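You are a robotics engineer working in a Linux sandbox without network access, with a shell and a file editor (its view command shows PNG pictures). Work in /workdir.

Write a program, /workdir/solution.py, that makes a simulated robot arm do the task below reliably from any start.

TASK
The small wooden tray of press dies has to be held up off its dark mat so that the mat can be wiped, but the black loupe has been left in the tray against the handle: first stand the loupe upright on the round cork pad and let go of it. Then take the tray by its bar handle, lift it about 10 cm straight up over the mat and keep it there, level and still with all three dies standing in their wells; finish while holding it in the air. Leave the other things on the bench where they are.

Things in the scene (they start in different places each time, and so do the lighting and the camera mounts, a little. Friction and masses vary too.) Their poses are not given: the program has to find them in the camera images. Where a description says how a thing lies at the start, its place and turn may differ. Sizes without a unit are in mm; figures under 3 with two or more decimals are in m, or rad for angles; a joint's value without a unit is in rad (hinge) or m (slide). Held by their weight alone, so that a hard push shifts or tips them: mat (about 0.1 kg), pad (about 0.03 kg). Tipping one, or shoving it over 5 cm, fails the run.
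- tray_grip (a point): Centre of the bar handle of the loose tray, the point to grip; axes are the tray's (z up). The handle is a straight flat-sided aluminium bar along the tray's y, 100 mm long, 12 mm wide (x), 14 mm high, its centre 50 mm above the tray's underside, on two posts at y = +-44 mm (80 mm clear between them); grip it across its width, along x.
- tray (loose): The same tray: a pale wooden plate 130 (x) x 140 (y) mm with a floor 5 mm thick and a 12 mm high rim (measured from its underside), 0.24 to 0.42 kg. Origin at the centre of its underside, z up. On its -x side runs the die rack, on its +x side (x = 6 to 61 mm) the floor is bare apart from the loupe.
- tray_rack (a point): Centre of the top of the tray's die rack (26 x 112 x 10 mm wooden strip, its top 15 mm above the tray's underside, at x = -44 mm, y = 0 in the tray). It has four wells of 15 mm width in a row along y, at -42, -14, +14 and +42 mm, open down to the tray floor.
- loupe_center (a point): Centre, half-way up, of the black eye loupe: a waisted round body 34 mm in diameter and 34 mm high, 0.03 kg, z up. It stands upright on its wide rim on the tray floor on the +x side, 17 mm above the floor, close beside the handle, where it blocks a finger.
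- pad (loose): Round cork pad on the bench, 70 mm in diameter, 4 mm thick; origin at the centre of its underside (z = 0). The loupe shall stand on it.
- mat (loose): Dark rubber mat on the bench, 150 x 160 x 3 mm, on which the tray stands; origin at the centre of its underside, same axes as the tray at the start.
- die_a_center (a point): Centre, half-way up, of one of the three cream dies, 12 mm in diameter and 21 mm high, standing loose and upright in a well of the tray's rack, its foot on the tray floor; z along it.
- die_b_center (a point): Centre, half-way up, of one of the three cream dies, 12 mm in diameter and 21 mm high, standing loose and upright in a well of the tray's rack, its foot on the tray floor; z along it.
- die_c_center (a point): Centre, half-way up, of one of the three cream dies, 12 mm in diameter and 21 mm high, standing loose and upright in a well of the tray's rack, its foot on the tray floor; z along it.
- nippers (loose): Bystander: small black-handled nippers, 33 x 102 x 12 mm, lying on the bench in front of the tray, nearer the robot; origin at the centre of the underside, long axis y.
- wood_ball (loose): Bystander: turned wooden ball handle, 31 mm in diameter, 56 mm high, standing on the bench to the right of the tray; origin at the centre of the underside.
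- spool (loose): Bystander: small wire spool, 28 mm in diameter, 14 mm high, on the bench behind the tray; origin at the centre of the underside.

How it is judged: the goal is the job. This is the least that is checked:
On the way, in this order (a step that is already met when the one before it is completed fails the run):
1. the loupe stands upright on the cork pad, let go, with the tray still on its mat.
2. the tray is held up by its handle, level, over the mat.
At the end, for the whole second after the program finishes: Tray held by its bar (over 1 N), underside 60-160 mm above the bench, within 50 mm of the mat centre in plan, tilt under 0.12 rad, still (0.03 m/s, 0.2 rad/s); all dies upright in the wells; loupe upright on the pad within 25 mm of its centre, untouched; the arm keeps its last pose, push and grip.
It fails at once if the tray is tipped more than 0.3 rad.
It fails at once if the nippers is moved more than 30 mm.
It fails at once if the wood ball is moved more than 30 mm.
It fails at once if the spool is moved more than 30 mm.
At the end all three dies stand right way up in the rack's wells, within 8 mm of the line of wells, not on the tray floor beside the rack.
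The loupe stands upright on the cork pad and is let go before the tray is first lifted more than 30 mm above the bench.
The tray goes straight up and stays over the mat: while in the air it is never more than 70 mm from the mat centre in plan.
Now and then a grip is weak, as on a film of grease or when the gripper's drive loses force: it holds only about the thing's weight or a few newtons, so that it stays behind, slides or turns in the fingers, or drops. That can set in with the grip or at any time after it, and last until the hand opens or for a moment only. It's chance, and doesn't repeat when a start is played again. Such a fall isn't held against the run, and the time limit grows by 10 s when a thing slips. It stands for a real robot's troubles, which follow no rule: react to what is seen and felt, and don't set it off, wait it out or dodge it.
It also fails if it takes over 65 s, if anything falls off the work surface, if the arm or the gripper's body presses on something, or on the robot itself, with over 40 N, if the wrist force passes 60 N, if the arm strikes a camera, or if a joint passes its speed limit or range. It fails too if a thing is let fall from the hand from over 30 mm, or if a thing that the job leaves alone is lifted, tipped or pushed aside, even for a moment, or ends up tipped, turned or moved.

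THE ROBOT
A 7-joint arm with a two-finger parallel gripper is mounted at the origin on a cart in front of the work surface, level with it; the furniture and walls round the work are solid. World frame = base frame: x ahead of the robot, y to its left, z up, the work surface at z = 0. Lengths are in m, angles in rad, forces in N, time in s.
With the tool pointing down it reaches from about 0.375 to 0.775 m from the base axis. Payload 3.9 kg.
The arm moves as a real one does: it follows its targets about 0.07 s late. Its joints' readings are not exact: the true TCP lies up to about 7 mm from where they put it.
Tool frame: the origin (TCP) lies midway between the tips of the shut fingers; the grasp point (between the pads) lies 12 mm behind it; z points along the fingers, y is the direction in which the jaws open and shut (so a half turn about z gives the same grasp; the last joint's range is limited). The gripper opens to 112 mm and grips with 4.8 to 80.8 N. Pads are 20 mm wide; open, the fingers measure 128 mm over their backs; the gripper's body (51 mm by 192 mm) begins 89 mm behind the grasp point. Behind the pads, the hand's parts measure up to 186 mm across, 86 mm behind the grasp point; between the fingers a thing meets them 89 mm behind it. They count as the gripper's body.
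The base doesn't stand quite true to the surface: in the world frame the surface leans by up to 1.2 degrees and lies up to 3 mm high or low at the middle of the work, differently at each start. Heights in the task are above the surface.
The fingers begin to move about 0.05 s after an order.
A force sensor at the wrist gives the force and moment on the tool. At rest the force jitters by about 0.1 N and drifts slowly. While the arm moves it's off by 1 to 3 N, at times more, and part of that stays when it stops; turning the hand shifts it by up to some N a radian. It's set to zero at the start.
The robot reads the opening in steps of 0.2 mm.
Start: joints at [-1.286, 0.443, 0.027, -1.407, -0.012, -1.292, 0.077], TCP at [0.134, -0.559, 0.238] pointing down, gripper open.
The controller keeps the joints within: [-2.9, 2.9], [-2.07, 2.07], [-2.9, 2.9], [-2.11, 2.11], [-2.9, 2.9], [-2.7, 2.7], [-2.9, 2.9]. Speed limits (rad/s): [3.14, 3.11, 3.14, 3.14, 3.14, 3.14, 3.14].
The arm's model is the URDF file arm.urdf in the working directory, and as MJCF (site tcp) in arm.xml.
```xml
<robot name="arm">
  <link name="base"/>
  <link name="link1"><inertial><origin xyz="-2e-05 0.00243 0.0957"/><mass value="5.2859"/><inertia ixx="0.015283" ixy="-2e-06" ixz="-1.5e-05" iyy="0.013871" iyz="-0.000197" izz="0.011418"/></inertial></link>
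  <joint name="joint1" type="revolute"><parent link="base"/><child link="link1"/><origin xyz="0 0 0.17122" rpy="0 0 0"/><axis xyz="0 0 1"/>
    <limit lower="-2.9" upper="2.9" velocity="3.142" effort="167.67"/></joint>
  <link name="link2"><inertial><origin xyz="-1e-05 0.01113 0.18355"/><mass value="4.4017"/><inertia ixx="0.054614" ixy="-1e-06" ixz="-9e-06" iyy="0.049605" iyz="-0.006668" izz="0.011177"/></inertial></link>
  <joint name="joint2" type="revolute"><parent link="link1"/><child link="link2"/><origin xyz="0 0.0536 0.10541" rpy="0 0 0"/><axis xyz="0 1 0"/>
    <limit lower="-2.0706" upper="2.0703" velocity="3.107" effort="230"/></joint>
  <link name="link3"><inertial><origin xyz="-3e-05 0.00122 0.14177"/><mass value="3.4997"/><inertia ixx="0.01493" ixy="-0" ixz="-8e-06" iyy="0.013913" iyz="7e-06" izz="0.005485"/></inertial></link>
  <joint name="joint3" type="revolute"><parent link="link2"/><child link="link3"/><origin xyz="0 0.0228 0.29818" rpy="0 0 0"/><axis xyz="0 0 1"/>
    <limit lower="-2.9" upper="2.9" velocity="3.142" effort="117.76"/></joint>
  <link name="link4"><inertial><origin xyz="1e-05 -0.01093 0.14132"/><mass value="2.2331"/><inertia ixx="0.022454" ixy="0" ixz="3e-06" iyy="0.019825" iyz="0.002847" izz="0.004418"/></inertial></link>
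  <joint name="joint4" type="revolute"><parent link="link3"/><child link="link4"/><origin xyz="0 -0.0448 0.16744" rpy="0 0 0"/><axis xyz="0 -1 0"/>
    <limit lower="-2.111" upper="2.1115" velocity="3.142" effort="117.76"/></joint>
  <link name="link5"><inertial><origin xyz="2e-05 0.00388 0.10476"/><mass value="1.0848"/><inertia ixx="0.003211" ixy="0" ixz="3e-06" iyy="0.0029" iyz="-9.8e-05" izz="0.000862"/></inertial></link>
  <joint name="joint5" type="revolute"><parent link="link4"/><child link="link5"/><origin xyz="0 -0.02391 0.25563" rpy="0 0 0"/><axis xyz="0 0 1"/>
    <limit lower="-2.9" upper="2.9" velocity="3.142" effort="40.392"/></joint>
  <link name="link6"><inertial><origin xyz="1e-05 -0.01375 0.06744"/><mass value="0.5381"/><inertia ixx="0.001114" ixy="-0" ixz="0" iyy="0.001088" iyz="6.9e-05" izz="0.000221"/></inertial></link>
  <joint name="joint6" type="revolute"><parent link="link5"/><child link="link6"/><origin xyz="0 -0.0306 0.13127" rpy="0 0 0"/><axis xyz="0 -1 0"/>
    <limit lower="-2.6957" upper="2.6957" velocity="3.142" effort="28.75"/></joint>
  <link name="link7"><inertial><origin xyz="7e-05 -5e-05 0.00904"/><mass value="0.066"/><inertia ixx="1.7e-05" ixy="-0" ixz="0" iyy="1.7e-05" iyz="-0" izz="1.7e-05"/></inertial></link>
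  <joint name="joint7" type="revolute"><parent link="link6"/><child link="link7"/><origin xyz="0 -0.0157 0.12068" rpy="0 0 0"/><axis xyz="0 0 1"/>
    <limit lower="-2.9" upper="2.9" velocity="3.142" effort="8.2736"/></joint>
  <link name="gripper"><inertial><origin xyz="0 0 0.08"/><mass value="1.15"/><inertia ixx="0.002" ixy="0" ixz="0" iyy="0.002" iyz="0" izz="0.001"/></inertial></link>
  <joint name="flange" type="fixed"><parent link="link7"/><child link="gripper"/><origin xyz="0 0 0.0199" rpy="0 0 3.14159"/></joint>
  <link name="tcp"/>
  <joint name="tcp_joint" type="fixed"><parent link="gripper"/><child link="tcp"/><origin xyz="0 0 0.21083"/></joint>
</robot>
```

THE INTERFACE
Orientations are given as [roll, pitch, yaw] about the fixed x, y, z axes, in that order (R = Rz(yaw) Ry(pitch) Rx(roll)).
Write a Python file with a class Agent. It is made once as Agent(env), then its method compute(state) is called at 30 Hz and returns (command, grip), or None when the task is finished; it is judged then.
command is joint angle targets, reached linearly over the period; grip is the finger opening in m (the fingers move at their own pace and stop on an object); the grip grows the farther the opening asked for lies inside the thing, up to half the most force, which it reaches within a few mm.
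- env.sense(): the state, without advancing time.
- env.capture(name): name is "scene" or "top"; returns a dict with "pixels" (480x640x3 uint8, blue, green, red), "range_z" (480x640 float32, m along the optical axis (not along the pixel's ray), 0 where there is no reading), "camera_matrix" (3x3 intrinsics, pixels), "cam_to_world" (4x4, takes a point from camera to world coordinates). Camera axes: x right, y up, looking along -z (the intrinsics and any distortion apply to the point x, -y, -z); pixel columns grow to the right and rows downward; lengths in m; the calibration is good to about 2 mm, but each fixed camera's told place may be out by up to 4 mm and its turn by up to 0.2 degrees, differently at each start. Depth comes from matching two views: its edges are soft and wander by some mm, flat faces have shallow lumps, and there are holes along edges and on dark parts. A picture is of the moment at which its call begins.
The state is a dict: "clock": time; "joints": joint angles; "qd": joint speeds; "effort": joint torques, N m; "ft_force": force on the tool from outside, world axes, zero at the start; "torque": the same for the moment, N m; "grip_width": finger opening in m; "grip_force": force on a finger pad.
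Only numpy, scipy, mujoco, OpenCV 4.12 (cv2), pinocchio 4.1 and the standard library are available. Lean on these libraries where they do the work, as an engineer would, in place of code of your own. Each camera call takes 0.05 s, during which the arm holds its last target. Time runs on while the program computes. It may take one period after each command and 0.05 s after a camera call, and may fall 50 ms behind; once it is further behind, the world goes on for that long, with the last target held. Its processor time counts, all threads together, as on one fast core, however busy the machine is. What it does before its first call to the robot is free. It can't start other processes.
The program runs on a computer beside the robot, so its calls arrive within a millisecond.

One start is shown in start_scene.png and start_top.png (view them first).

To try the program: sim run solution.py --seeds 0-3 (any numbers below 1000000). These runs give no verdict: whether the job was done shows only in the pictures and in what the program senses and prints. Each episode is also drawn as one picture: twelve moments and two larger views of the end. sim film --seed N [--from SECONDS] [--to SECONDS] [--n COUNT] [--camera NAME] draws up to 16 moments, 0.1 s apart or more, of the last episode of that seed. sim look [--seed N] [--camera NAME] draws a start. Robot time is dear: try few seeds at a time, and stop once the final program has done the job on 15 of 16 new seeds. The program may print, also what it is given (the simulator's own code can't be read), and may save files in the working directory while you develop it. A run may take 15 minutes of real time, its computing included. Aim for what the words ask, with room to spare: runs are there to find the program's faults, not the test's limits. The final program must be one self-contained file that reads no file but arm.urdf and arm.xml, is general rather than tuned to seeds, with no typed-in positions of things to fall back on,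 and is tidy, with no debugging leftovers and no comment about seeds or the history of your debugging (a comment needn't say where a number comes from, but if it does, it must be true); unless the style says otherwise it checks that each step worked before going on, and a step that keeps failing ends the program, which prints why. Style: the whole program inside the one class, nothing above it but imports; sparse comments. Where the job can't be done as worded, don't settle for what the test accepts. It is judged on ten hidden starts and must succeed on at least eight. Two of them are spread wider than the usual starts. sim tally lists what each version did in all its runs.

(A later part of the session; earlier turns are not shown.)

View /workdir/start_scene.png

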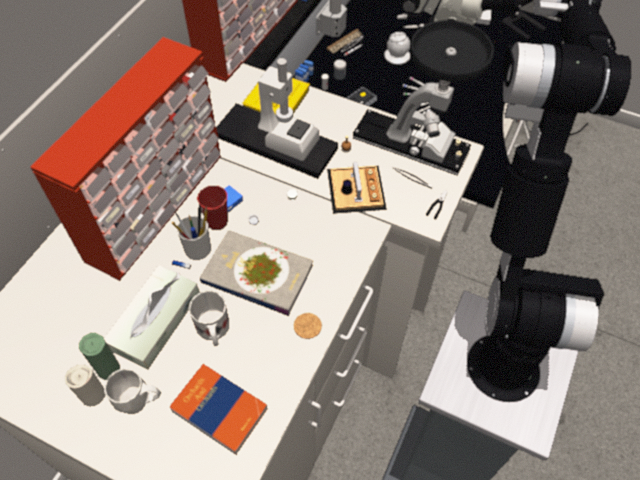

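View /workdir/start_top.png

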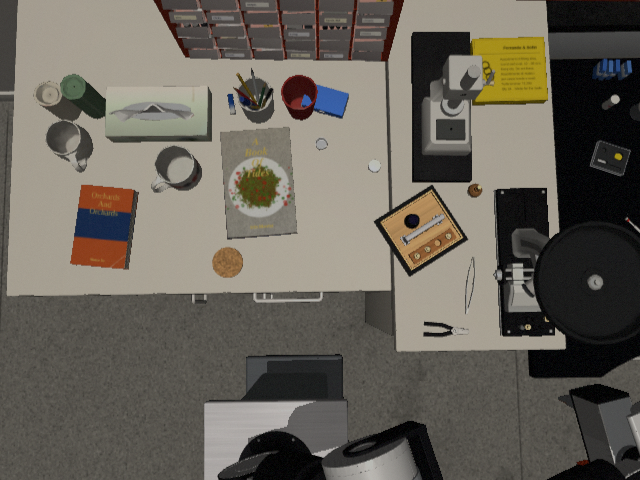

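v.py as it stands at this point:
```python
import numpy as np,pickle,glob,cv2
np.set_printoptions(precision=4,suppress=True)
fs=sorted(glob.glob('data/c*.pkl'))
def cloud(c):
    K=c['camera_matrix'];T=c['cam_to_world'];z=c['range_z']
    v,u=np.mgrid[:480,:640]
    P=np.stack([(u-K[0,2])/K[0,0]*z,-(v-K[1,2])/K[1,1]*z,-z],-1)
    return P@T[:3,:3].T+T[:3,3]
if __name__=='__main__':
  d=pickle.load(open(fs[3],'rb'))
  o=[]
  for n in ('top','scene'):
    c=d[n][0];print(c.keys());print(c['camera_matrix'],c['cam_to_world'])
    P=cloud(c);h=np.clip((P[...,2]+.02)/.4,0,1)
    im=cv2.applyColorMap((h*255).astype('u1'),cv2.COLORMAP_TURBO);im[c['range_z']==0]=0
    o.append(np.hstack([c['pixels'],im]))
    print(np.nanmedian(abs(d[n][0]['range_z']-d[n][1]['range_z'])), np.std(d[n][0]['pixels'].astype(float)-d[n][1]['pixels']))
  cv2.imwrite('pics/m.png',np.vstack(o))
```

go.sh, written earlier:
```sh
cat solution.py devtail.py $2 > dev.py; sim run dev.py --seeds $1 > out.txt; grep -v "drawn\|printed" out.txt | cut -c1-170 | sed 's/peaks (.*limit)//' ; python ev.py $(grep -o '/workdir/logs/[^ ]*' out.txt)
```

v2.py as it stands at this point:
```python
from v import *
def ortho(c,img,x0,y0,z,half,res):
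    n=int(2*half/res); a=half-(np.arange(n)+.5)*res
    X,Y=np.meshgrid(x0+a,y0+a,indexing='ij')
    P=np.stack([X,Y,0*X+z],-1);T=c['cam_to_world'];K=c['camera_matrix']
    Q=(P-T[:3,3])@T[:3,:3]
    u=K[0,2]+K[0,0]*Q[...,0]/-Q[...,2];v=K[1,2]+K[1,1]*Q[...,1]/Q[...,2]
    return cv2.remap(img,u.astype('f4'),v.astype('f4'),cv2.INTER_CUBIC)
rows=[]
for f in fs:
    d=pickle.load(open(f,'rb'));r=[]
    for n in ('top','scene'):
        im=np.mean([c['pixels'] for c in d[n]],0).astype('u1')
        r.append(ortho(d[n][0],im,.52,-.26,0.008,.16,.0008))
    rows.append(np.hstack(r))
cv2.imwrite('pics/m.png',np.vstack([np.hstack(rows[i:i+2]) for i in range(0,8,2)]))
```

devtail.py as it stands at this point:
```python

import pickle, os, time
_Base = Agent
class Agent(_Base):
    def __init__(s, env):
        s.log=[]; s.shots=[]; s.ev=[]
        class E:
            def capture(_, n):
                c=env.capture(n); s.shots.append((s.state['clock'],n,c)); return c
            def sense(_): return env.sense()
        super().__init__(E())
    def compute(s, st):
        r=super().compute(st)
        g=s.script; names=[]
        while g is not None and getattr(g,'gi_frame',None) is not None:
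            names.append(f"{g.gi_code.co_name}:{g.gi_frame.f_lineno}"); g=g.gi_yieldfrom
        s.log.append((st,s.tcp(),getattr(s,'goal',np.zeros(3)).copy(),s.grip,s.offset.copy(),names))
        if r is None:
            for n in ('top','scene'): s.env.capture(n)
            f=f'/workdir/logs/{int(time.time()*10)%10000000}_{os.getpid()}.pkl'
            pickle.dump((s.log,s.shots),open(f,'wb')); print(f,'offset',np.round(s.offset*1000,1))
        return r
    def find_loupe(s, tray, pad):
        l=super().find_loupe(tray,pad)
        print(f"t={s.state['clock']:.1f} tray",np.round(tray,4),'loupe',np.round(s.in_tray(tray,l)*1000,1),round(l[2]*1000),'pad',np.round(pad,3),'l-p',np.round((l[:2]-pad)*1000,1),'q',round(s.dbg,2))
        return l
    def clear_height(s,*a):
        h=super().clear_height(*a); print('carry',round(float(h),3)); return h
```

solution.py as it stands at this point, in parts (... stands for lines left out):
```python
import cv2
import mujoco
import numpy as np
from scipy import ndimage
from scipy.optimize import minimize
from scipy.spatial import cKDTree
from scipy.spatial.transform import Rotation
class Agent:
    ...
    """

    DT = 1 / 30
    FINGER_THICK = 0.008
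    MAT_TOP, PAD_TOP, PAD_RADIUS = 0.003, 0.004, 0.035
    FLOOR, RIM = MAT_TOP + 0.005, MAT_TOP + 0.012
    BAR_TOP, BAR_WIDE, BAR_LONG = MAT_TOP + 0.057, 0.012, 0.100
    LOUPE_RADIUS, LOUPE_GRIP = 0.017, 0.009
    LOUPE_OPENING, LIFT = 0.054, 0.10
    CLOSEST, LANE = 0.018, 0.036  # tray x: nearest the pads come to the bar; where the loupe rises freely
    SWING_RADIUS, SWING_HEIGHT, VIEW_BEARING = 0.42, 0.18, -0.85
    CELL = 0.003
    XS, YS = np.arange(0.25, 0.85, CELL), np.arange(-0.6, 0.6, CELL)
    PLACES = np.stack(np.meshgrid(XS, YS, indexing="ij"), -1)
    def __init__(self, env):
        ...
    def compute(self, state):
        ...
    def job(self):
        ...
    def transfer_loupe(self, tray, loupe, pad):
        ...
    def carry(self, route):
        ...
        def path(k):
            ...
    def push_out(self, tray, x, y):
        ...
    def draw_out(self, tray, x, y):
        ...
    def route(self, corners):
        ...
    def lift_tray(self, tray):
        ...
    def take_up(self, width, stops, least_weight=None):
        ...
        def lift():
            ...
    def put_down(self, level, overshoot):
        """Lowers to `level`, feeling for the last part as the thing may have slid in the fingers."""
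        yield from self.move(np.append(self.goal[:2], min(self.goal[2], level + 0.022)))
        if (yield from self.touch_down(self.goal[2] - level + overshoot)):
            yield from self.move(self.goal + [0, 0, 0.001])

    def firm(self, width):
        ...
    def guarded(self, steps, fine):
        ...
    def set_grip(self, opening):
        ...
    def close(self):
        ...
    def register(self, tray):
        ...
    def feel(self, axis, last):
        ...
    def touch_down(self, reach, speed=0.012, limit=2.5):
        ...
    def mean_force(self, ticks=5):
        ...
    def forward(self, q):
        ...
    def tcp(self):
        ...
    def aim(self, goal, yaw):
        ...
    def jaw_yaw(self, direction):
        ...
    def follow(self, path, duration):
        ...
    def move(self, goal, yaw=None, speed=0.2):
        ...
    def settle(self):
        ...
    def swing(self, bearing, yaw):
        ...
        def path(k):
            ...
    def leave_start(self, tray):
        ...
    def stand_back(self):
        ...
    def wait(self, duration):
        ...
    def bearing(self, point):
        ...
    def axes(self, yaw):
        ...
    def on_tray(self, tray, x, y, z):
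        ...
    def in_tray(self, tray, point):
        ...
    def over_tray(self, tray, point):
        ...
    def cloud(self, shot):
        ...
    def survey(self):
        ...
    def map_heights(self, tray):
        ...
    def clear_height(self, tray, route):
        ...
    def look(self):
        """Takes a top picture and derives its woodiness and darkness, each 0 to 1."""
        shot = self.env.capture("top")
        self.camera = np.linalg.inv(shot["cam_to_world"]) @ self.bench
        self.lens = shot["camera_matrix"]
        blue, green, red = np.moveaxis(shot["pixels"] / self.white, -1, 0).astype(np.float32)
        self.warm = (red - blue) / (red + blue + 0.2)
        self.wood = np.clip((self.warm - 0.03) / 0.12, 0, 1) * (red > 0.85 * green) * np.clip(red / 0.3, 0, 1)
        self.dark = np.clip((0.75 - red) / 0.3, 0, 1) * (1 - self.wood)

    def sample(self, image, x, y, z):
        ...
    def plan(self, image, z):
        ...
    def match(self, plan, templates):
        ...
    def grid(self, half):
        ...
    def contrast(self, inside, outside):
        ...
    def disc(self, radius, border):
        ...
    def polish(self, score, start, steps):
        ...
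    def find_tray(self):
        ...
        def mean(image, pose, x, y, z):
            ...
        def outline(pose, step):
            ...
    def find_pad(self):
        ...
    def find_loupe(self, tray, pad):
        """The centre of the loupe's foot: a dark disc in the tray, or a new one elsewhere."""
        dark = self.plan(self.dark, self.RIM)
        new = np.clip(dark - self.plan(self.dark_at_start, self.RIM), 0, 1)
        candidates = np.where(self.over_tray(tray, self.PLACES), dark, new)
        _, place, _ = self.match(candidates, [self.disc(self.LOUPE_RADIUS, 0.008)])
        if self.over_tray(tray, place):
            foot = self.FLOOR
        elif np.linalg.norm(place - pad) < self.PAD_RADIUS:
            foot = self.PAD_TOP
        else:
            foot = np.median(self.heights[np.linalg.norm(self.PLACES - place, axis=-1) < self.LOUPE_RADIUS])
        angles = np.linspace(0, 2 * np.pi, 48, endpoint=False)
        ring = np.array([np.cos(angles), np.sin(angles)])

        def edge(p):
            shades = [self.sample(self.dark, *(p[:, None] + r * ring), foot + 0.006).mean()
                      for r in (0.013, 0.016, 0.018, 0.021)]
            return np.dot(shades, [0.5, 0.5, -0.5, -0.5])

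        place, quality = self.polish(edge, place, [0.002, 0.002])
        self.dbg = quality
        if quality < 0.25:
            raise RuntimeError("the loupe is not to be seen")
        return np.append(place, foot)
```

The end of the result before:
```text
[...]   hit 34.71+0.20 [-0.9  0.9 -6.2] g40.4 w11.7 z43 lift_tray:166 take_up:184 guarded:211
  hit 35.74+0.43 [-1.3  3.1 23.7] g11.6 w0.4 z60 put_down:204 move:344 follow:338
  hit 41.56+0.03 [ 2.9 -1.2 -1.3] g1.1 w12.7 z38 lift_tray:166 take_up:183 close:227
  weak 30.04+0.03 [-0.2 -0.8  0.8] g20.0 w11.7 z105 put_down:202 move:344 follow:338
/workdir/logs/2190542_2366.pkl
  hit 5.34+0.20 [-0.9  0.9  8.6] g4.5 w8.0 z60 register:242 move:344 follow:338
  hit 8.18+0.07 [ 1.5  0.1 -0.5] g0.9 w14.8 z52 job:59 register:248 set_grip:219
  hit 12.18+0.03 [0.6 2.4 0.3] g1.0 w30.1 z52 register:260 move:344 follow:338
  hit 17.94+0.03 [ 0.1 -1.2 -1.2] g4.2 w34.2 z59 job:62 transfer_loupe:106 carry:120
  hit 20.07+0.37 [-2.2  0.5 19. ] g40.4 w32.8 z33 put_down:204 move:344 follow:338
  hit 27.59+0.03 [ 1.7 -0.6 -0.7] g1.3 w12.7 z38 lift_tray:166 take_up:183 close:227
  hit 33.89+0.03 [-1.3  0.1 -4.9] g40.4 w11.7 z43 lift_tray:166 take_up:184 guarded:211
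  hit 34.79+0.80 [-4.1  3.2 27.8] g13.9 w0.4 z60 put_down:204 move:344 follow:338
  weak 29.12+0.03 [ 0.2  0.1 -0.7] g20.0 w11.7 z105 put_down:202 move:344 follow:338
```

```bash
cd /workdir; sed -i 's/level + 0.022/level + 0.026/' solution.py; cat > inj2.py <<'E'
_B2=Agent
class Agent(_B2):
    def stand_back(s):
        g=s.goal.copy()
        yield from s.move(g+[0,0,.05]); s.grip=0.
        d=np.array([np.cos(s.yaw+1.57),np.sin(s.yaw+1.57),0]); d*=np.sign(d[0])
        p=np.append(g[:2],.034)
        yield from s.move(p-d*.04+[0,0,.03]); yield from s.move(p-d*.04)
        yield from s.move(p+d*.0,speed=.05)
        yield from super().stand_back()
        t=s.find_tray(); s.find_loupe(t,s.find_pad())
        raise RuntimeError('exp')
E
bash go.sh 0,7 inj2.py | grep -v hit
python - <<'E'
import pickle,cv2,numpy as np,re
fs=['logs/2190616_2368.pkl','logs/2190514_2369.pkl']+re.findall(r'/workdir/logs/\S+',open('out.txt').read())
o=[]
for f in fs:
    log,shots=pickle.load(open(f,'rb'))
    o.append(np.hstack([cv2.resize(shots[-2][2]['pixels'][190:300,130:290],None,fx=4,fy=4,interpolation=cv2.INTER_CUBIC),cv2.resize(shots[-1][2]['pixels'][260:370,200:360],None,fx=4,fy=4,interpolation=cv2.INTER_CUBIC)]))
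cv2.imwrite('pics/m.png',np.vstack(o))
E
```

View /workdir/pics/m.png

```text
seed 0: ran (29.31 s, 0.71 s of it while the program computed)
  : {'wrist_N': 18.24, 'joint_speed': 0.64}
    t=0.0 tray [ 0.5347 -0.2785 -0.3655] loupe [28.3 -8. ] 8 pad [0.475 0.144] l-p [  83.2 -440.1] q 0.75
    carry 0.045
    t=27.8 tray [ 0.5344 -0.2788 -0.3672] loupe [-178.7  385.4] 4 pad [0.475 0.144] l-p [31.   1.1] q 0.76
    Stopped at 27.8 s: exp
    /workdir/logs/2191400_2448.pkl offset [-1.   5.1  3. ]
seed 7: ran (28.94 s, 0.68 s of it while the program computed)
  : {'wrist_N': 19.39, 'joint_speed': 0.65}
    t=0.0 tray [ 0.5136 -0.1676 -0.0711] loupe [25.7 -2.2] 8 pad [0.463 0.162] l-p [  76.1 -333.5] q 0.73
    carry 0.049
    t=27.5 tray [ 0.5135 -0.1684 -0.0724] loupe [-45.5 328.5] 4 pad [0.46  0.162] l-p [31.9  0.5] q 0.79
    Stopped at 27.5 s: exp
    /workdir/logs/2191394_2449.pkl offset [-1.2  4.4  0.4]
2 run
/workdir/logs/2191400_2448.pkl
/workdir/logs/2191394_2449.pkl
```

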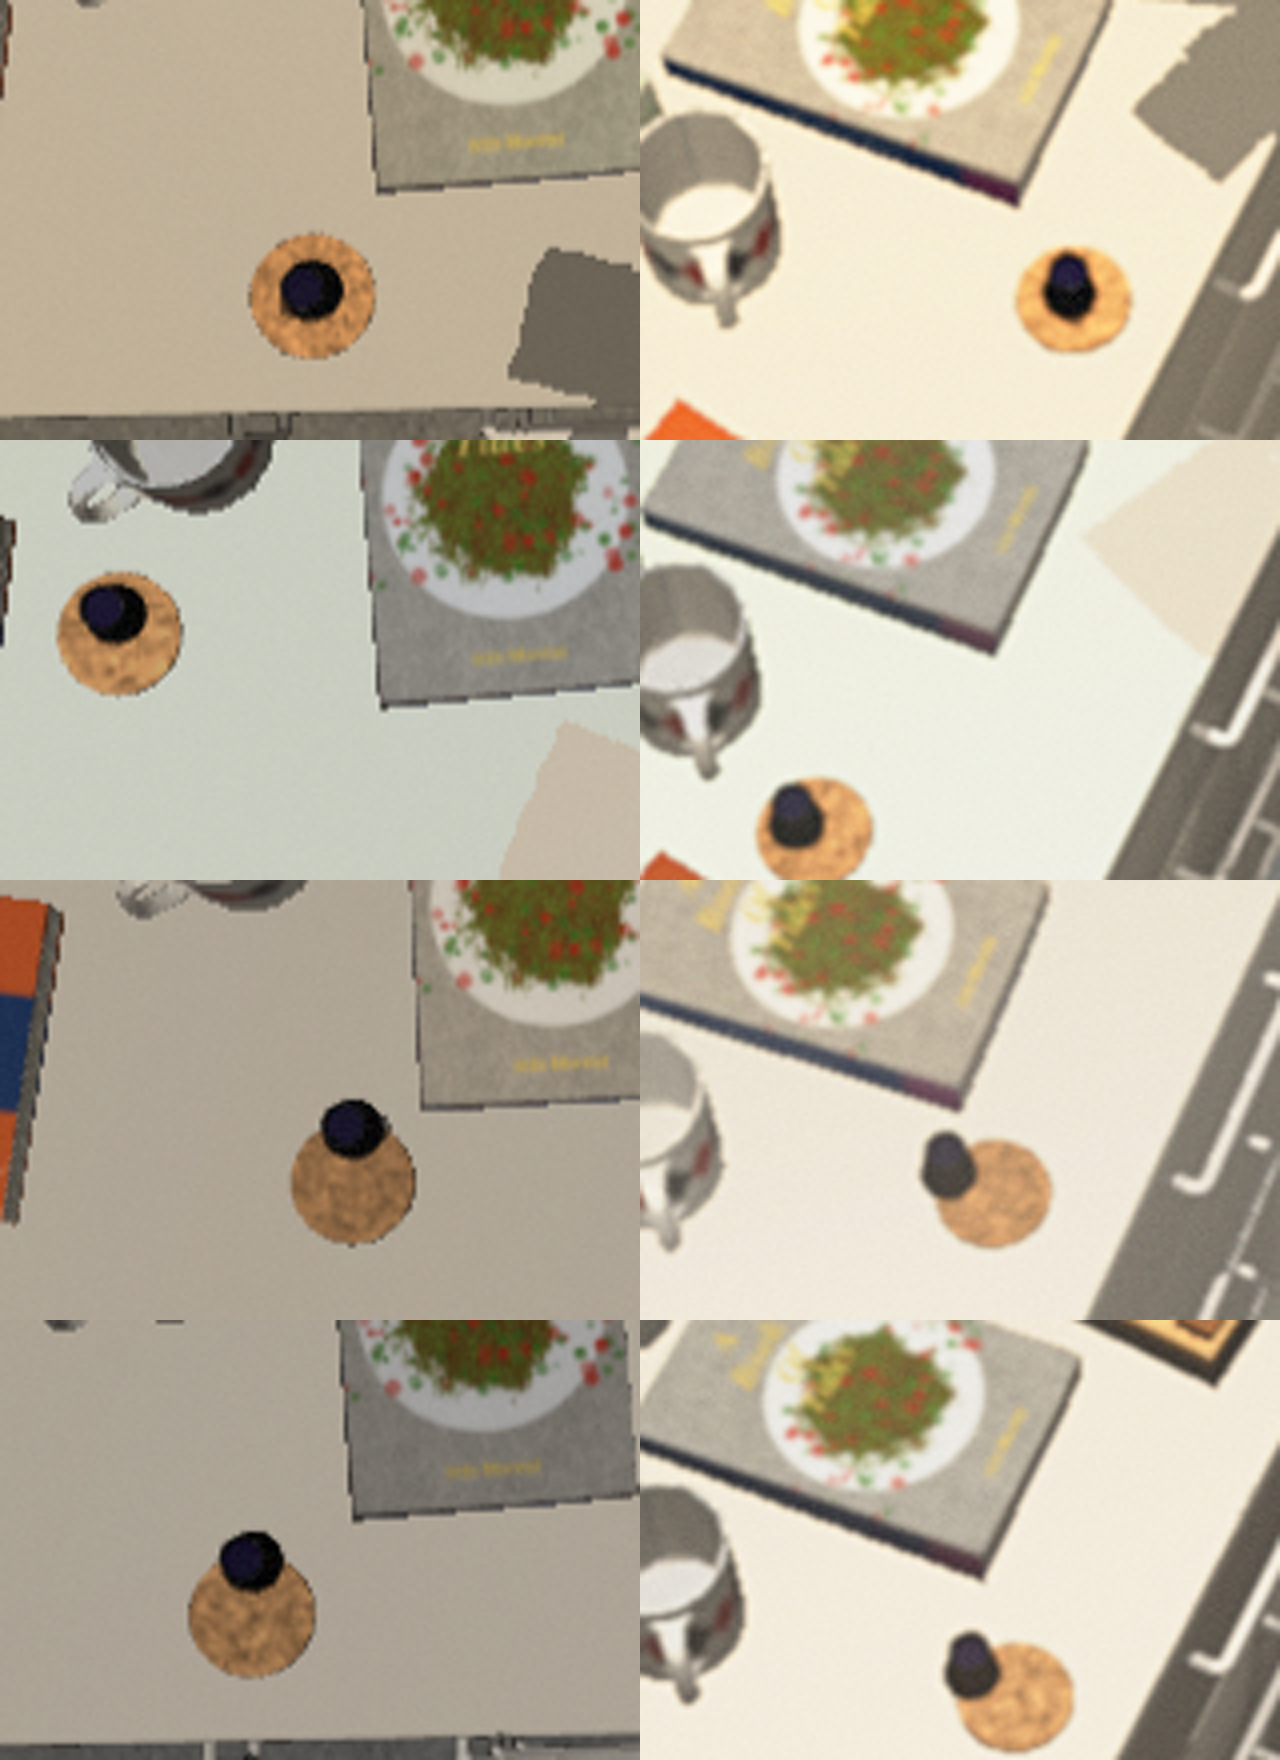

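```bash
cd /workdir; cat > off3.py <<'E'
from v import *
from solution import Agent
d=pickle.load(open(fs[3],'rb'))
def blue(a,im,l):
    I=(im/a.white).astype('f4'); gx,gy=a.grid(.006)
    return a.sample(I[...,0]-I[...,1],l[0]+gx,l[1]+gy,l[2]+.034).mean(), np.median(a.sample(I[...,0]-I[...,1],l[0]+gx*.3+.014*np.sign(.4-l[0])*0,l[1]+gy*.3-.014*np.sign(l[1]+.09),l[2]).ravel())
class Env:
    def capture(s,n):
        c=dict(d[n][0])
        if n=='top':c['pixels']=s.im
        return c
r=[]
for i in range(7,56):
    e=Env();e.im=cv2.imread(f'pics/look_{i}.png');a=Agent(e);a.survey();t=a.find_tray();a.map_heights(t);p=a.find_pad();l=a.find_loupe(t,p)
    if a.in_tray(t,l)[0]>.024:r.append(blue(a,e.im,l)[0])
print(np.sort(r))
class E2:
    def capture(s,n):s.c=s.sh.pop(0)[2];return s.c
for f in sorted(glob.glob('logs/*.pkl'))[2:]:
    log,sh=pickle.load(open(f,'rb'));e=E2();e.sh=sh;a=Agent(e);a.survey();t=a.find_tray();a.map_heights(t)
    for k in range(len(sh)-2):
        a.look();t=a.find_tray();l=a.find_loupe(t,a.find_pad())
        if not a.over_tray(t,l):print(np.array(blue(a,e.c['pixels'],l)),end=' ')
E
python off3.py
```

```text
[0.0501 0.0548 0.0553 0.0614 0.0618 0.0685 0.0731 0.0753 0.0775 0.0783
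 0.0793 0.0823 0.0884 0.1031 0.1203 0.1275 0.1393 0.1436 0.1441 0.145
 0.1457 0.1465 0.1473 0.1482 0.1499 0.1511 0.1513 0.1518 0.1538 0.1577
 0.1577 0.1577 0.1618 0.1658]
[ 0.0866 -0.0103] [ 0.1488 -0.0032] [0.1404 0.0136] [ 0.1526 -0.0183] [0.1358 0.0011] [0.1493 0.001 ] [ 0.1525 -0.0092] [ 0.1565 -0.0205] [ 0.14  -0.007] [ 0.0768 -0.0041] [0.1448 0.0025] [ 0.1525 -0.0019] [0.1493 0.0108] [ 0.1445 -0.0027] [ 0.1442 -0.0051] [0.1546 0.0134] [0.1522 0.0106] [0.1633 0.0142] [ 0.1607 -0.007 ] [0.1594 0.    ] [ 0.1595 -0.0048] [0.1566 0.0086]
```

```bash
cd /workdir; python - <<'E'
s=open('solution.py').read()
def R(a,b):
    global s
    assert a in s,a
    s=s.replace(a,b)
R("        self.dbg = quality\n","")
R('''            raise RuntimeError("the loupe is not to be seen")
''','''            raise RuntimeError("the loupe is not to be seen")
        dx, dy = self.grid(0.006)
        lens = self.sample(self.blueness, place[0] + dx, place[1] + dy, foot + self.LOUPE_HIGH).mean()
        if lens < 0.02 and not self.over_tray(tray, place):
            raise RuntimeError("the loupe has fallen over: its lens is not on top")
''')
R("LOUPE_RADIUS, LOUPE_GRIP = 0.017, 0.009","LOUPE_RADIUS, LOUPE_HIGH = 0.017, 0.034\n    LOUPE_GRIP = 0.009  # fingertips above the loupe's foot")
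R('''"""Takes a top picture and derives its woodiness and darkness, each 0 to 1."""''','''"""Takes a top picture and derives colour cues relative to the bench's colour."""''')
R("        self.warm = (red","        self.blueness = blue - green\n        self.warm = (red")
s=s.replace("self.lens","self.intrinsics")
open('solution.py','w').write(s)
d=open('devtail.py').read().replace(",'q',round(s.dbg,2)","");open('devtail.py','w').write(d)
E
cat solution.py; awk 'length>120' solution.py
```

```text
import cv2
import mujoco
import numpy as np
from scipy import ndimage
from scipy.optimize import minimize
from scipy.spatial import cKDTree
from scipy.spatial.transform import Rotation


class Agent:
    """Stands the loupe on the cork pad, then holds the tray up by its bar.

    Positions are in the bench frame (z = 0 on the surface) as the top camera
    sees it; `offset`, found by touching the bar, maps them to the arm's readings.
    """

    DT = 1 / 30
    FINGER_THICK = 0.008
    MAT_TOP, PAD_TOP, PAD_RADIUS = 0.003, 0.004, 0.035
    FLOOR, RIM = MAT_TOP + 0.005, MAT_TOP + 0.012
    BAR_TOP, BAR_WIDE, BAR_LONG = MAT_TOP + 0.057, 0.012, 0.100
    LOUPE_RADIUS, LOUPE_HIGH = 0.017, 0.034
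    LOUPE_GRIP = 0.009  # fingertips above the loupe's foot
    LOUPE_OPENING, LIFT = 0.054, 0.10
    CLOSEST, LANE = 0.018, 0.036  # tray x: nearest the pads come to the bar; where the loupe rises freely
    SWING_RADIUS, SWING_HEIGHT, VIEW_BEARING = 0.42, 0.18, -0.85
    CELL = 0.003
    XS, YS = np.arange(0.25, 0.85, CELL), np.arange(-0.6, 0.6, CELL)
    PLACES = np.stack(np.meshgrid(XS, YS, indexing="ij"), -1)

    def __init__(self, env):
        cv2.setNumThreads(1)
        self.env = env
        self.model = mujoco.MjModel.from_xml_path("arm.xml")
        self.data = mujoco.MjData(self.model)
        self.bench = np.eye(4)
        self.offset = np.zeros(3)
        self.script = self.job()

    def compute(self, state):
        self.state = state
        try:
            next(self.script)
        except StopIteration:
            return None
        except RuntimeError as reason:
            print(f"Stopped at {state['clock']:.1f} s: {reason}")
            return None
        return self.q.copy(), self.grip

    # The job

    def job(self):
        self.q, self.grip = np.array(self.state["joints"], float), self.state["grip_width"]
        self.survey()
        tray, pad = self.find_tray(), self.find_pad()
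        self.map_heights(tray)
        loupe = self.find_loupe(tray, pad)
        yield from self.leave_start(tray)
        yield from self.register(tray)

        for _ in range(4):
            yield from self.transfer_loupe(tray, loupe, pad)
            yield from self.stand_back()
            tray, pad = self.find_tray(), self.find_pad()
            loupe = self.find_loupe(tray, pad)
            if np.linalg.norm(loupe[:2] - pad) < 0.017:
                break
            print("The loupe is not on the pad yet; fetching it again.")
            yield from self.swing(self.bearing(loupe), self.yaw)
        else:
            raise RuntimeError("the loupe could not be stood on the pad")

        for _ in range(3):
            if (yield from self.lift_tray(tray)):
                print("The loupe is on the pad and the tray is held up.")
                return
            yield from self.stand_back()
            tray = self.find_tray()
        raise RuntimeError("the tray keeps slipping from the fingers")

    def transfer_loupe(self, tray, loupe, pad):
        """One try at carrying the loupe to the pad; the camera judges it afterwards."""
        x, y = self.in_tray(tray, loupe)
        yaw = self.jaw_yaw(tray[2] + np.pi / 2)
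        if self.over_tray(tray, loupe):
            if x < self.LOUPE_RADIUS - self.BAR_WIDE / 2:
                x = yield from self.push_out(tray, x, y)
            self.grip = self.LOUPE_OPENING
            yield from self.move(self.on_tray(tray, max(x, 0.028), y, self.BAR_TOP + 0.012), yaw)
            if x < self.CLOSEST:
                if not (yield from self.draw_out(tray, x, y)):
                    return
                x = self.LANE
            loupe = self.on_tray(tray, x, y, self.FLOOR)
            # Running alongside the bar and round its end lets the loupe travel low.
            corners = [self.on_tray(tray, self.LANE, along, 0)[:2] for along in (y, 0.09)]
        else:
            self.grip = self.LOUPE_OPENING + 0.012
            yield from self.move(loupe + [0, 0, 0.07], yaw)
            corners = [loupe[:2]]
        yield from self.move(loupe + [0, 0, self.LOUPE_GRIP], speed=0.06)

        route = self.route(corners + [pad])
        height = self.clear_height(tray, route) + self.LOUPE_GRIP
        stops = [np.append(route[0], z) for z in (self.goal[2] + 0.002, height)]
        if (yield from self.take_up(2 * self.LOUPE_RADIUS, stops)) and (yield from self.carry(route)):
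            yield from self.put_down(self.PAD_TOP + self.LOUPE_GRIP, 0.009)
            yield from self.set_grip(self.LOUPE_OPENING)

    def carry(self, route):
        """Carries the loupe along the route, going higher if it may have slid down in the fingers."""
        height, yaw = self.goal[2], self.yaw
        extra, slipped = 0.0, False

        def path(k):
            place = [np.interp(k, np.linspace(0, 1, len(route)), column) for column in route.T]
            return np.append(place, height + extra), yaw + k * (self.jaw_yaw(np.pi / 2) - yaw)

        for _ in self.follow(path, len(route) * self.CELL / 0.18):
            yield
            if self.state["grip_width"] < self.LOUPE_RADIUS:
                print("The loupe slipped out on the way.")
                return False
            if not self.firm(2 * self.LOUPE_RADIUS):
                slipped = True
            elif slipped:
                extra = min(extra + 0.002, 0.016)
        return True

    def push_out(self, tray, x, y):
        """Straddles the bar and pushes the loupe from the rack's side until the finger meets the bar."""
        if x < -0.010:
            raise RuntimeError("no room for a finger between the loupe and the dies")
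        middle, face = 0.018, max(x - self.LOUPE_RADIUS - 0.006, -0.028)
        above = self.on_tray(tray, middle, y, self.BAR_TOP + 0.012)
        self.grip = 2 * (middle - face)
        yield from self.move(above, self.jaw_yaw(tray[2]))
        yield from self.move(self.on_tray(tray, middle, y, self.RIM + 0.008), speed=0.05)
        width, push = yield from self.feel(self.axes(tray[2])[:, 0], 2 * middle + self.BAR_WIDE - 0.006)
        yield from self.set_grip(width + 0.016)
        yield from self.move(above, speed=0.06)
        if not push:
            raise RuntimeError("the finger did not reach the bar")
        return self.LOUPE_RADIUS - self.BAR_WIDE / 2

    def draw_out(self, tray, x, y):
        """Grips the loupe with the pads just clear of the bar and slides it out from under it."""
        z = self.FLOOR + self.LOUPE_GRIP
        out = self.on_tray(tray, self.CLOSEST + self.LANE - x, y, z + 0.002)
        yield from self.move(self.on_tray(tray, self.CLOSEST, y, z), speed=0.045)
        held = yield from self.take_up(2 * self.LOUPE_RADIUS, [out])
        yield from self.move(out)
        yield from self.set_grip(self.LOUPE_OPENING)
        return held

    def route(self, corners):
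        points = np.vstack([np.linspace(a, b, int(np.linalg.norm(b - a) / self.CELL) + 2)
                            for a, b in zip(corners, corners[1:])])
        return ndimage.gaussian_filter1d(np.pad(points, ((14, 14), (0, 0)), "edge"), 5, axis=0, mode="nearest")

    def lift_tray(self, tray):
        self.grip = 0.036
        yield from self.swing(self.bearing(tray), self.jaw_yaw(tray[2]))
        yield from self.move(np.append(tray[:2], self.BAR_TOP + 0.012))
        yield from self.move(np.append(tray[:2], self.BAR_TOP - 0.021), speed=0.06)
        return (yield from self.take_up(self.BAR_WIDE, [self.goal + [0, 0, self.LIFT]], least_weight=1.4))

    # Gripping

    def take_up(self, width, stops, least_weight=None):
        """Grips and moves through the stops; a weak grip is set down, opened and taken anew."""
        level, opening = self.goal[2], self.grip

        def lift():
            for stop in stops:
                yield from self.move(stop, speed=0.055)
            if least_weight:
                yield from self.wait(0.4)

        for _ in range(4):
            yield from self.settle()
            empty = yield from self.mean_force()
            yield from self.close()
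            held = yield from self.guarded(lift(), lambda: self.firm(width))
            if held and least_weight:
                weight = empty[2] - (yield from self.mean_force())[2]
                held = self.firm(width) and weight > least_weight
            if held:
                return True
            print(f"Weak grip ({self.state['grip_force']:.0f} N at {self.state['grip_width'] * 1000:.0f} mm).")
            if self.state["grip_width"] > width / 2:
                yield from self.put_down(level, 0.0)
            kept = abs(self.state["grip_width"] - width) < 0.003
            yield from self.set_grip(opening)
            if not kept:
                return False
            yield from self.move(np.append(self.goal[:2], level), speed=0.04)
        raise RuntimeError("the grip stays weak")

    def put_down(self, level, overshoot):
        """Lowers to `level`, feeling for the last part as the thing may have slid in the fingers."""
        yield from self.move(np.append(self.goal[:2], min(self.goal[2], level + 0.026)))
        if (yield from self.touch_down(self.goal[2] - level + overshoot)):
            yield from self.move(self.goal + [0, 0, 0.001])

    def firm(self, width):
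        return self.state["grip_force"] > 35 and abs(self.state["grip_width"] - width) < 0.003

    def guarded(self, steps, fine):
        for _ in steps:
            yield
            if not fine():
                return False
        return True

    def set_grip(self, opening):
        self.grip = opening
        for _ in range(45):
            yield
            if abs(self.state["grip_width"] - opening) < 0.003:
                return
        raise RuntimeError("the fingers do not reach the opening asked for")

    def close(self):
        while self.grip > max(self.state["grip_width"] - 0.012, 0.0):
            self.grip = max(self.grip - 0.0015, 0.0)
            yield
        yield from self.wait(0.2)

    # Touch

    def register(self, tray):
        """Touches the bar's top, side and end to cancel camera and arm errors."""
        along_x, along_y = self.axes(tray[2]).T
        self.grip = 0.008
        yield from self.move(self.on_tray(tray, 0, 0, self.BAR_TOP + 0.016))
        if not (yield from self.touch_down(0.032)):
            raise RuntimeError("the fingers did not meet the top of the bar")
        self.offset[2] += self.tcp()[2] - self.BAR_TOP

        above, beside = self.BAR_TOP + 0.010, self.BAR_TOP - 0.008
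        yield from self.move(self.on_tray(tray, 0, 0, above))
        yield from self.set_grip(0.048)
        yield from self.move(self.on_tray(tray, 0, 0, beside), speed=0.04)
        width, push = yield from self.feel(along_x, self.BAR_WIDE + 0.001)
        side = -np.sign(push) * (width - self.BAR_WIDE) / 2
        self.offset[:2] += along_x * ((self.tcp()[:2] - tray[:2]) @ along_x - side)
        yield from self.set_grip(width + 0.012)
        yield from self.move(self.on_tray(tray, side, 0, above), speed=0.04)

        end = self.BAR_LONG / 2 + self.FINGER_THICK
        self.grip = 0.0
        yield from self.move(self.on_tray(tray, 0, end + 0.020, above), self.jaw_yaw(tray[2] + np.pi / 2))
        yield from self.move(self.on_tray(tray, 0, end + 0.020, beside), speed=0.04)
        width, push = yield from self.feel(along_y, 0.080)
        if not push:
            raise RuntimeError("the finger did not meet the end of the bar")
        self.offset[:2] += along_y * ((self.tcp()[:2] - tray[:2]) @ along_y - end - width / 2)
        self.grip = 0.0
        yield from self.move(np.append(self.tcp()[:2], above), speed=0.04)

    def feel(self, axis, last):
        """Creeps the fingers, arm at rest, until one touches; gives opening and push (0 if none)."""
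        yield from self.settle()
        rest = yield from self.mean_force()
        for _ in range(int(abs(last - self.grip) / 0.0008) + 8):
            self.grip += np.clip(last - self.grip, -0.0008, 0.0008)
            yield
            push = (self.state["ft_force"] - rest)[:2] @ axis
            if abs(push) > 0.7:
                return self.state["grip_width"], push
        return self.state["grip_width"], 0.0

    def touch_down(self, reach, speed=0.012, limit=2.5):
        """Creeps down until the wrist feels support."""
        yield from self.wait(0.15)
        history = []
        for _ in range(int(reach / speed / self.DT)):
            self.aim(self.goal - [0, 0, speed * self.DT], self.yaw)
            yield
            history.append(self.state["ft_force"][2])
            if history[-1] - np.median(history[-12:]) > limit:
                self.aim(np.append(self.goal[:2], self.tcp()[2]), self.yaw)
                return True
        return False

    def mean_force(self, ticks=5):
        total = np.zeros(3)
        for _ in range(ticks):
            yield
            total += self.state["ft_force"]
        return total / ticks

    # Motion

    def forward(self, q):
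        self.data.qpos[:] = q
        mujoco.mj_kinematics(self.model, self.data)
        turn = self.bench[:3, :3].T
        position = turn @ (self.data.site_xpos[0] - self.bench[:3, 3]) - self.offset
        return position, turn @ self.data.site_xmat[0].reshape(3, 3)

    def tcp(self):
        return self.forward(self.state["joints"])[0]

    def aim(self, goal, yaw):
        """Sets the joint targets for a downward tool whose jaws shut along `yaw`."""
        c, s = np.cos(yaw), np.sin(yaw)
        wanted = np.array([[-s, c, 0], [c, s, 0], [0, 0, -1]])
        q, jac = self.q.copy(), np.zeros((6, 7))
        free = [0, 1, 3, 4, 5, 6]
        for _ in range(12):
            position, turn = self.forward(q)
            error = np.array([goal - position, Rotation.from_matrix(wanted @ turn.T).as_rotvec()])
            if np.abs(error).max() < 1e-5:
                break
            mujoco.mj_comPos(self.model, self.data)
            mujoco.mj_jacSite(self.model, self.data, jac[:3], jac[3:], 0)
            q[free] += np.linalg.lstsq(jac[:, free], (error @ self.bench[:3, :3].T).ravel(), rcond=1e-3)[0]
        if (np.abs(error).max() > 1e-3 or np.abs(q - self.q).max() > 2.6 * self.DT
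                or np.any(np.abs(q) > self.model.jnt_range[:, 1] - 0.02)):
            raise RuntimeError(f"the arm cannot reach {np.round(goal, 3)}")
        self.q, self.goal, self.yaw = q, goal, yaw

    def jaw_yaw(self, direction):
        """Of the equivalent jaw directions, the one that keeps the last joint mid-range."""
        return self.mid_yaw + (direction - self.mid_yaw + np.pi / 2) % np.pi - np.pi / 2

    def follow(self, path, duration):
        """Runs path(0..1) -> (goal, yaw) with minimum jerk, slow enough for the wrist."""
        (start, start_yaw), (goal, yaw) = path(0), path(1)
        wrist = abs(yaw - start_yaw - self.bearing(goal) + self.bearing(start))
        duration = max(duration, wrist / 1.1, 0.25)
        for t in np.linspace(0, 1, int(duration / self.DT) + 2)[1:]:
            if np.linalg.norm(self.state["ft_force"]) > 35:
                raise RuntimeError("the hand ran into something")
            self.aim(*path(t ** 3 * (10 - 15 * t + 6 * t * t)))
            yield

    def move(self, goal, yaw=None, speed=0.2):
        start = (self.forward(self.q)[0], self.yaw)
        end = (goal, self.yaw if yaw is None else yaw)
        length = np.linalg.norm(goal - start[0])
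        yield from self.follow(lambda k: [a + k * (b - a) for a, b in zip(start, end)],
                               max(length / speed, 2.4 * np.sqrt(length)))

    def settle(self):
        for _ in range(24):
            yield
            if np.linalg.norm(self.tcp() - self.goal) < 0.0012:
                return

    def swing(self, bearing, yaw):
        """Swings the hand round the base, drawn in and high, to the given bearing."""
        start = np.array([np.hypot(*self.goal[:2]), self.bearing(self.goal), self.goal[2], self.yaw])
        change = np.array([self.SWING_RADIUS, bearing, self.SWING_HEIGHT, yaw]) - start

        def path(k):
            radius, angle, height, turn = start + k * change
            return np.array([radius * np.cos(angle), radius * np.sin(angle), height]), turn

        yield from self.follow(path, max(abs(change[0]) / 0.15, abs(change[1]) / 0.7, 0.8))

    def leave_start(self, tray):
        """Draws the hand in before swinging it round, to pass inside the lamp."""
        start, turn = self.forward(self.q)
        self.yaw = np.arctan2(turn[1, 1], turn[0, 1])
        self.mid_yaw = self.yaw + self.q[6] + self.bearing(tray) - self.bearing(start)
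        yield from self.move(np.append(start[:2] * self.SWING_RADIUS / np.hypot(*start[:2]), start[2]))
        yield from self.swing(self.bearing(tray), self.jaw_yaw(tray[2]))

    def stand_back(self):
        """Takes the open hand up and out of the top camera's view of the work, and looks."""
        yield from self.move(np.append(self.goal[:2], max(self.goal[2], 0.11)), speed=0.12)
        yield from self.swing(self.VIEW_BEARING, self.yaw)
        yield from self.wait(0.1)
        self.look()

    def wait(self, duration):
        for _ in range(round(duration / self.DT)):
            yield

    def bearing(self, point):
        return np.arctan2(point[1], point[0])

    def axes(self, yaw):
        return np.array([[np.cos(yaw), -np.sin(yaw)], [np.sin(yaw), np.cos(yaw)]])

    def on_tray(self, tray, x, y, z):
        return np.append(tray[:2] + self.axes(tray[2]) @ [x, y], z)

    def in_tray(self, tray, point):
        return (point[..., :2] - tray[:2]) @ self.axes(tray[2])

    def over_tray(self, tray, point):
        return np.all(np.abs(self.in_tray(tray, point)) < [0.063, 0.068], axis=-1)

    # Vision

    def cloud(self, shot):
        K, T, z = shot["camera_matrix"], shot["cam_to_world"], shot["range_z"]
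        v, u = np.indices(z.shape)
        points = np.stack([(u - K[0, 2]) / K[0, 0] * z, (K[1, 2] - v) / K[1, 1] * z, -z], -1)
        return (points @ T[:3, :3].T + T[:3, 3])[z > 0], shot["pixels"][z > 0]

    def survey(self):
        """Finds the bench's plane and colour."""
        planes = []
        for name in ("scene", "top"):
            cloud, colours = self.cloud(self.env.capture(name))
            keep = (np.abs(cloud[:, 0] - 0.6) < 0.3) & (np.abs(cloud[:, 1]) < 0.6)
            points, colours = cloud[keep][::3], colours[keep][::3]
            design, plane = np.c_[points[:, 0] - 0.55, points[:, 1], np.ones(len(points))], np.zeros(3)
            for band in (0.02, 0.012, 0.008, 0.006, 0.006, 0.006):
                flat = np.abs(design @ plane - points[:, 2]) < band
                plane = np.linalg.lstsq(design[flat], points[flat, 2], rcond=None)[0]
            planes.append(plane)
        self.white = np.median(colours[flat], axis=0)
        self.relief = np.c_[cloud[:, :2], cloud[:, 2] - (cloud[:, :2] - [0.55, 0]) @ plane[:2] - plane[2]]
        slope_x, slope_y, height = np.mean(planes, axis=0)
        self.bench[:3, :3] = Rotation.from_rotvec([slope_y, -slope_x, 0]).as_matrix()
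        self.bench[2, 3] = np.clip(height / 2, -0.003, 0.003) - 0.55 * slope_x
        self.look()
        self.dark_at_start = ndimage.maximum_filter(self.dark, 3)

    def map_heights(self, tray):
        """A height map of the bench, leaving out the tray, which is known better from its model."""
        cells = np.rint((self.relief[:, :2] - self.PLACES[0, 0]) / self.CELL).astype(int)
        inside = np.all((cells >= 0) & (cells < self.PLACES.shape[:2]), axis=1)
        heights = np.zeros(self.PLACES.shape[:2], np.float32)
        np.maximum.at(heights, tuple(cells[inside].T), self.relief[inside, 2])
        self.heights = cv2.medianBlur(heights, 5)
        self.heights[self.over_tray(tray, self.PLACES)] = 0

    def clear_height(self, tray, route):
        """The lowest height at which the loupe's foot clears everything along the route."""
        distance = cKDTree(route).query(self.PLACES, distance_upper_bound=0.04)[0]
        x, y = np.abs(self.in_tray(tray, self.PLACES)).transpose(2, 0, 1)
        over_bar = np.any((distance < 0.025) & (x < self.BAR_WIDE / 2) & (y < self.BAR_LONG / 2))
        return max(self.heights[distance < 0.04].max(), self.BAR_TOP if over_bar else self.RIM) + 0.010

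    def look(self):
        """Takes a top picture and derives colour cues relative to the bench's colour."""
        shot = self.env.capture("top")
        self.camera = np.linalg.inv(shot["cam_to_world"]) @ self.bench
        self.intrinsics = shot["camera_matrix"]
        blue, green, red = np.moveaxis(shot["pixels"] / self.white, -1, 0).astype(np.float32)
        self.blueness = blue - green
        self.warm = (red - blue) / (red + blue + 0.2)
        self.wood = np.clip((self.warm - 0.03) / 0.12, 0, 1) * (red > 0.85 * green) * np.clip(red / 0.3, 0, 1)
        self.dark = np.clip((0.75 - red) / 0.3, 0, 1) * (1 - self.wood)

    def sample(self, image, x, y, z):
        points = np.stack(np.broadcast_arrays(x, y, z), -1) @ self.camera[:3, :3].T + self.camera[:3, 3]
        u = self.intrinsics[0, 2] - self.intrinsics[0, 0] * points[..., 0] / points[..., 2]
        v = self.intrinsics[1, 2] + self.intrinsics[1, 1] * points[..., 1] / points[..., 2]
        return ndimage.map_coordinates(image, [v, u], order=1)

    def plan(self, image, z):
        return self.sample(image, self.XS[:, None], self.YS[None], z).astype(np.float32)

    def match(self, plan, templates):
        """Best (score, place, index) of the templates on a plan view."""
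        found = []
        for index, template in enumerate(templates):
            scores = cv2.matchTemplate(plan, template.astype(np.float32), cv2.TM_CCORR)
            _, score, _, (j, i) = cv2.minMaxLoc(scores)
            half = len(template) // 2
            found.append((score, np.array([self.XS[i + half], self.YS[j + half]]), index))
        return max(found, key=lambda item: item[0])

    def grid(self, half):
        ticks = np.arange(-round(half / self.CELL), round(half / self.CELL) + 1) * self.CELL
        return np.meshgrid(ticks, ticks, indexing="ij")

    def contrast(self, inside, outside):
        return inside / inside.sum() - outside / outside.sum()

    def disc(self, radius, border):
        beyond = np.hypot(*self.grid(radius + border)) - radius
        return self.contrast(beyond < 0, (beyond > 0) & (beyond < border))

    def polish(self, score, start, steps):
        simplex = np.vstack([start, start + np.diag(steps)])
        fit = minimize(lambda p: -score(p), start, method="Nelder-Mead",
                       options=dict(initial_simplex=simplex, xatol=1e-4, fatol=1e-3))
        return fit.x, -fit.fun

    def find_tray(self):
        """The tray's (x, y, yaw), from its wooden outline and the bar across it."""
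        grid = np.stack(self.grid(0.111), -1)
        yaws, templates = np.arange(0, np.pi, np.pi / 20), []
        for yaw in yaws:
            x, y = np.abs(grid @ self.axes(yaw)).transpose(2, 0, 1)
            rim, bar = np.maximum(x - 0.065, y - 0.070), (x < 0.008) & (y < 0.05)
            templates.append(self.contrast((rim < 0) & ~bar, (rim > 0) & (rim < 0.012) | bar))
        _, place, index = self.match(self.plan(self.wood, self.RIM), templates)

        def mean(image, pose, x, y, z):
            c, s = np.cos(pose[2]), np.sin(pose[2])
            return self.sample(image, pose[0] + c * x - s * y, pose[1] + s * x + c * y, z).mean()

        run, sides = np.linspace(-1, 1, 40), np.array([-1, 1])[:, None, None]
        band = np.array([0.001, 0.003])[:, None]

        def outline(pose, step):
            return (mean(self.wood, pose, sides * (0.065 + step * band), 0.065 * run, self.RIM)
                    + mean(self.wood, pose, 0.06 * run, sides * (0.070 + step * band), self.RIM)) / 2

        pose, score = self.polish(lambda p: outline(p, -1) - outline(p, 1),
                                  np.append(place, yaws[index]), [0.003, 0.003, 0.04])
        turns = [pose + [0, 0, k * np.pi] for k in (0, -1)]
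        pose = max(turns, key=lambda p: mean(self.warm, p, -0.044 + 0.01 * sides, 0.05 * run, self.RIM))
        if score < 0.3 or mean(self.wood, pose, 0.002 * sides, 0.045 * run, self.BAR_TOP) > 0.4:
            raise RuntimeError("the tray is not to be seen")
        return pose

    def find_pad(self):
        score, place, _ = self.match(self.plan(self.wood, self.PAD_TOP), [self.disc(self.PAD_RADIUS, 0.012)])
        if score < 0.5:
            raise RuntimeError("the cork pad is not to be seen")
        return place

    def find_loupe(self, tray, pad):
        """The centre of the loupe's foot: a dark disc in the tray, or a new one elsewhere."""
        dark = self.plan(self.dark, self.RIM)
        new = np.clip(dark - self.plan(self.dark_at_start, self.RIM), 0, 1)
        candidates = np.where(self.over_tray(tray, self.PLACES), dark, new)
        _, place, _ = self.match(candidates, [self.disc(self.LOUPE_RADIUS, 0.008)])
        if self.over_tray(tray, place):
            foot = self.FLOOR
        elif np.linalg.norm(place - pad) < self.PAD_RADIUS:
            foot = self.PAD_TOP
        else:
            foot = np.median(self.heights[np.linalg.norm(self.PLACES - place, axis=-1) < self.LOUPE_RADIUS])
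        angles = np.linspace(0, 2 * np.pi, 48, endpoint=False)
        ring = np.array([np.cos(angles), np.sin(angles)])

        def edge(p):
            shades = [self.sample(self.dark, *(p[:, None] + r * ring), foot + 0.006).mean()
                      for r in (0.013, 0.016, 0.018, 0.021)]
            return np.dot(shades, [0.5, 0.5, -0.5, -0.5])

        place, quality = self.polish(edge, place, [0.002, 0.002])
        if quality < 0.25:
            raise RuntimeError("the loupe is not to be seen")
        dx, dy = self.grid(0.006)
        lens = self.sample(self.blueness, place[0] + dx, place[1] + dy, foot + self.LOUPE_HIGH).mean()
        if lens < 0.02 and not self.over_tray(tray, place):
            raise RuntimeError("the loupe has fallen over: its lens is not on top")
        return np.append(place, foot)
```

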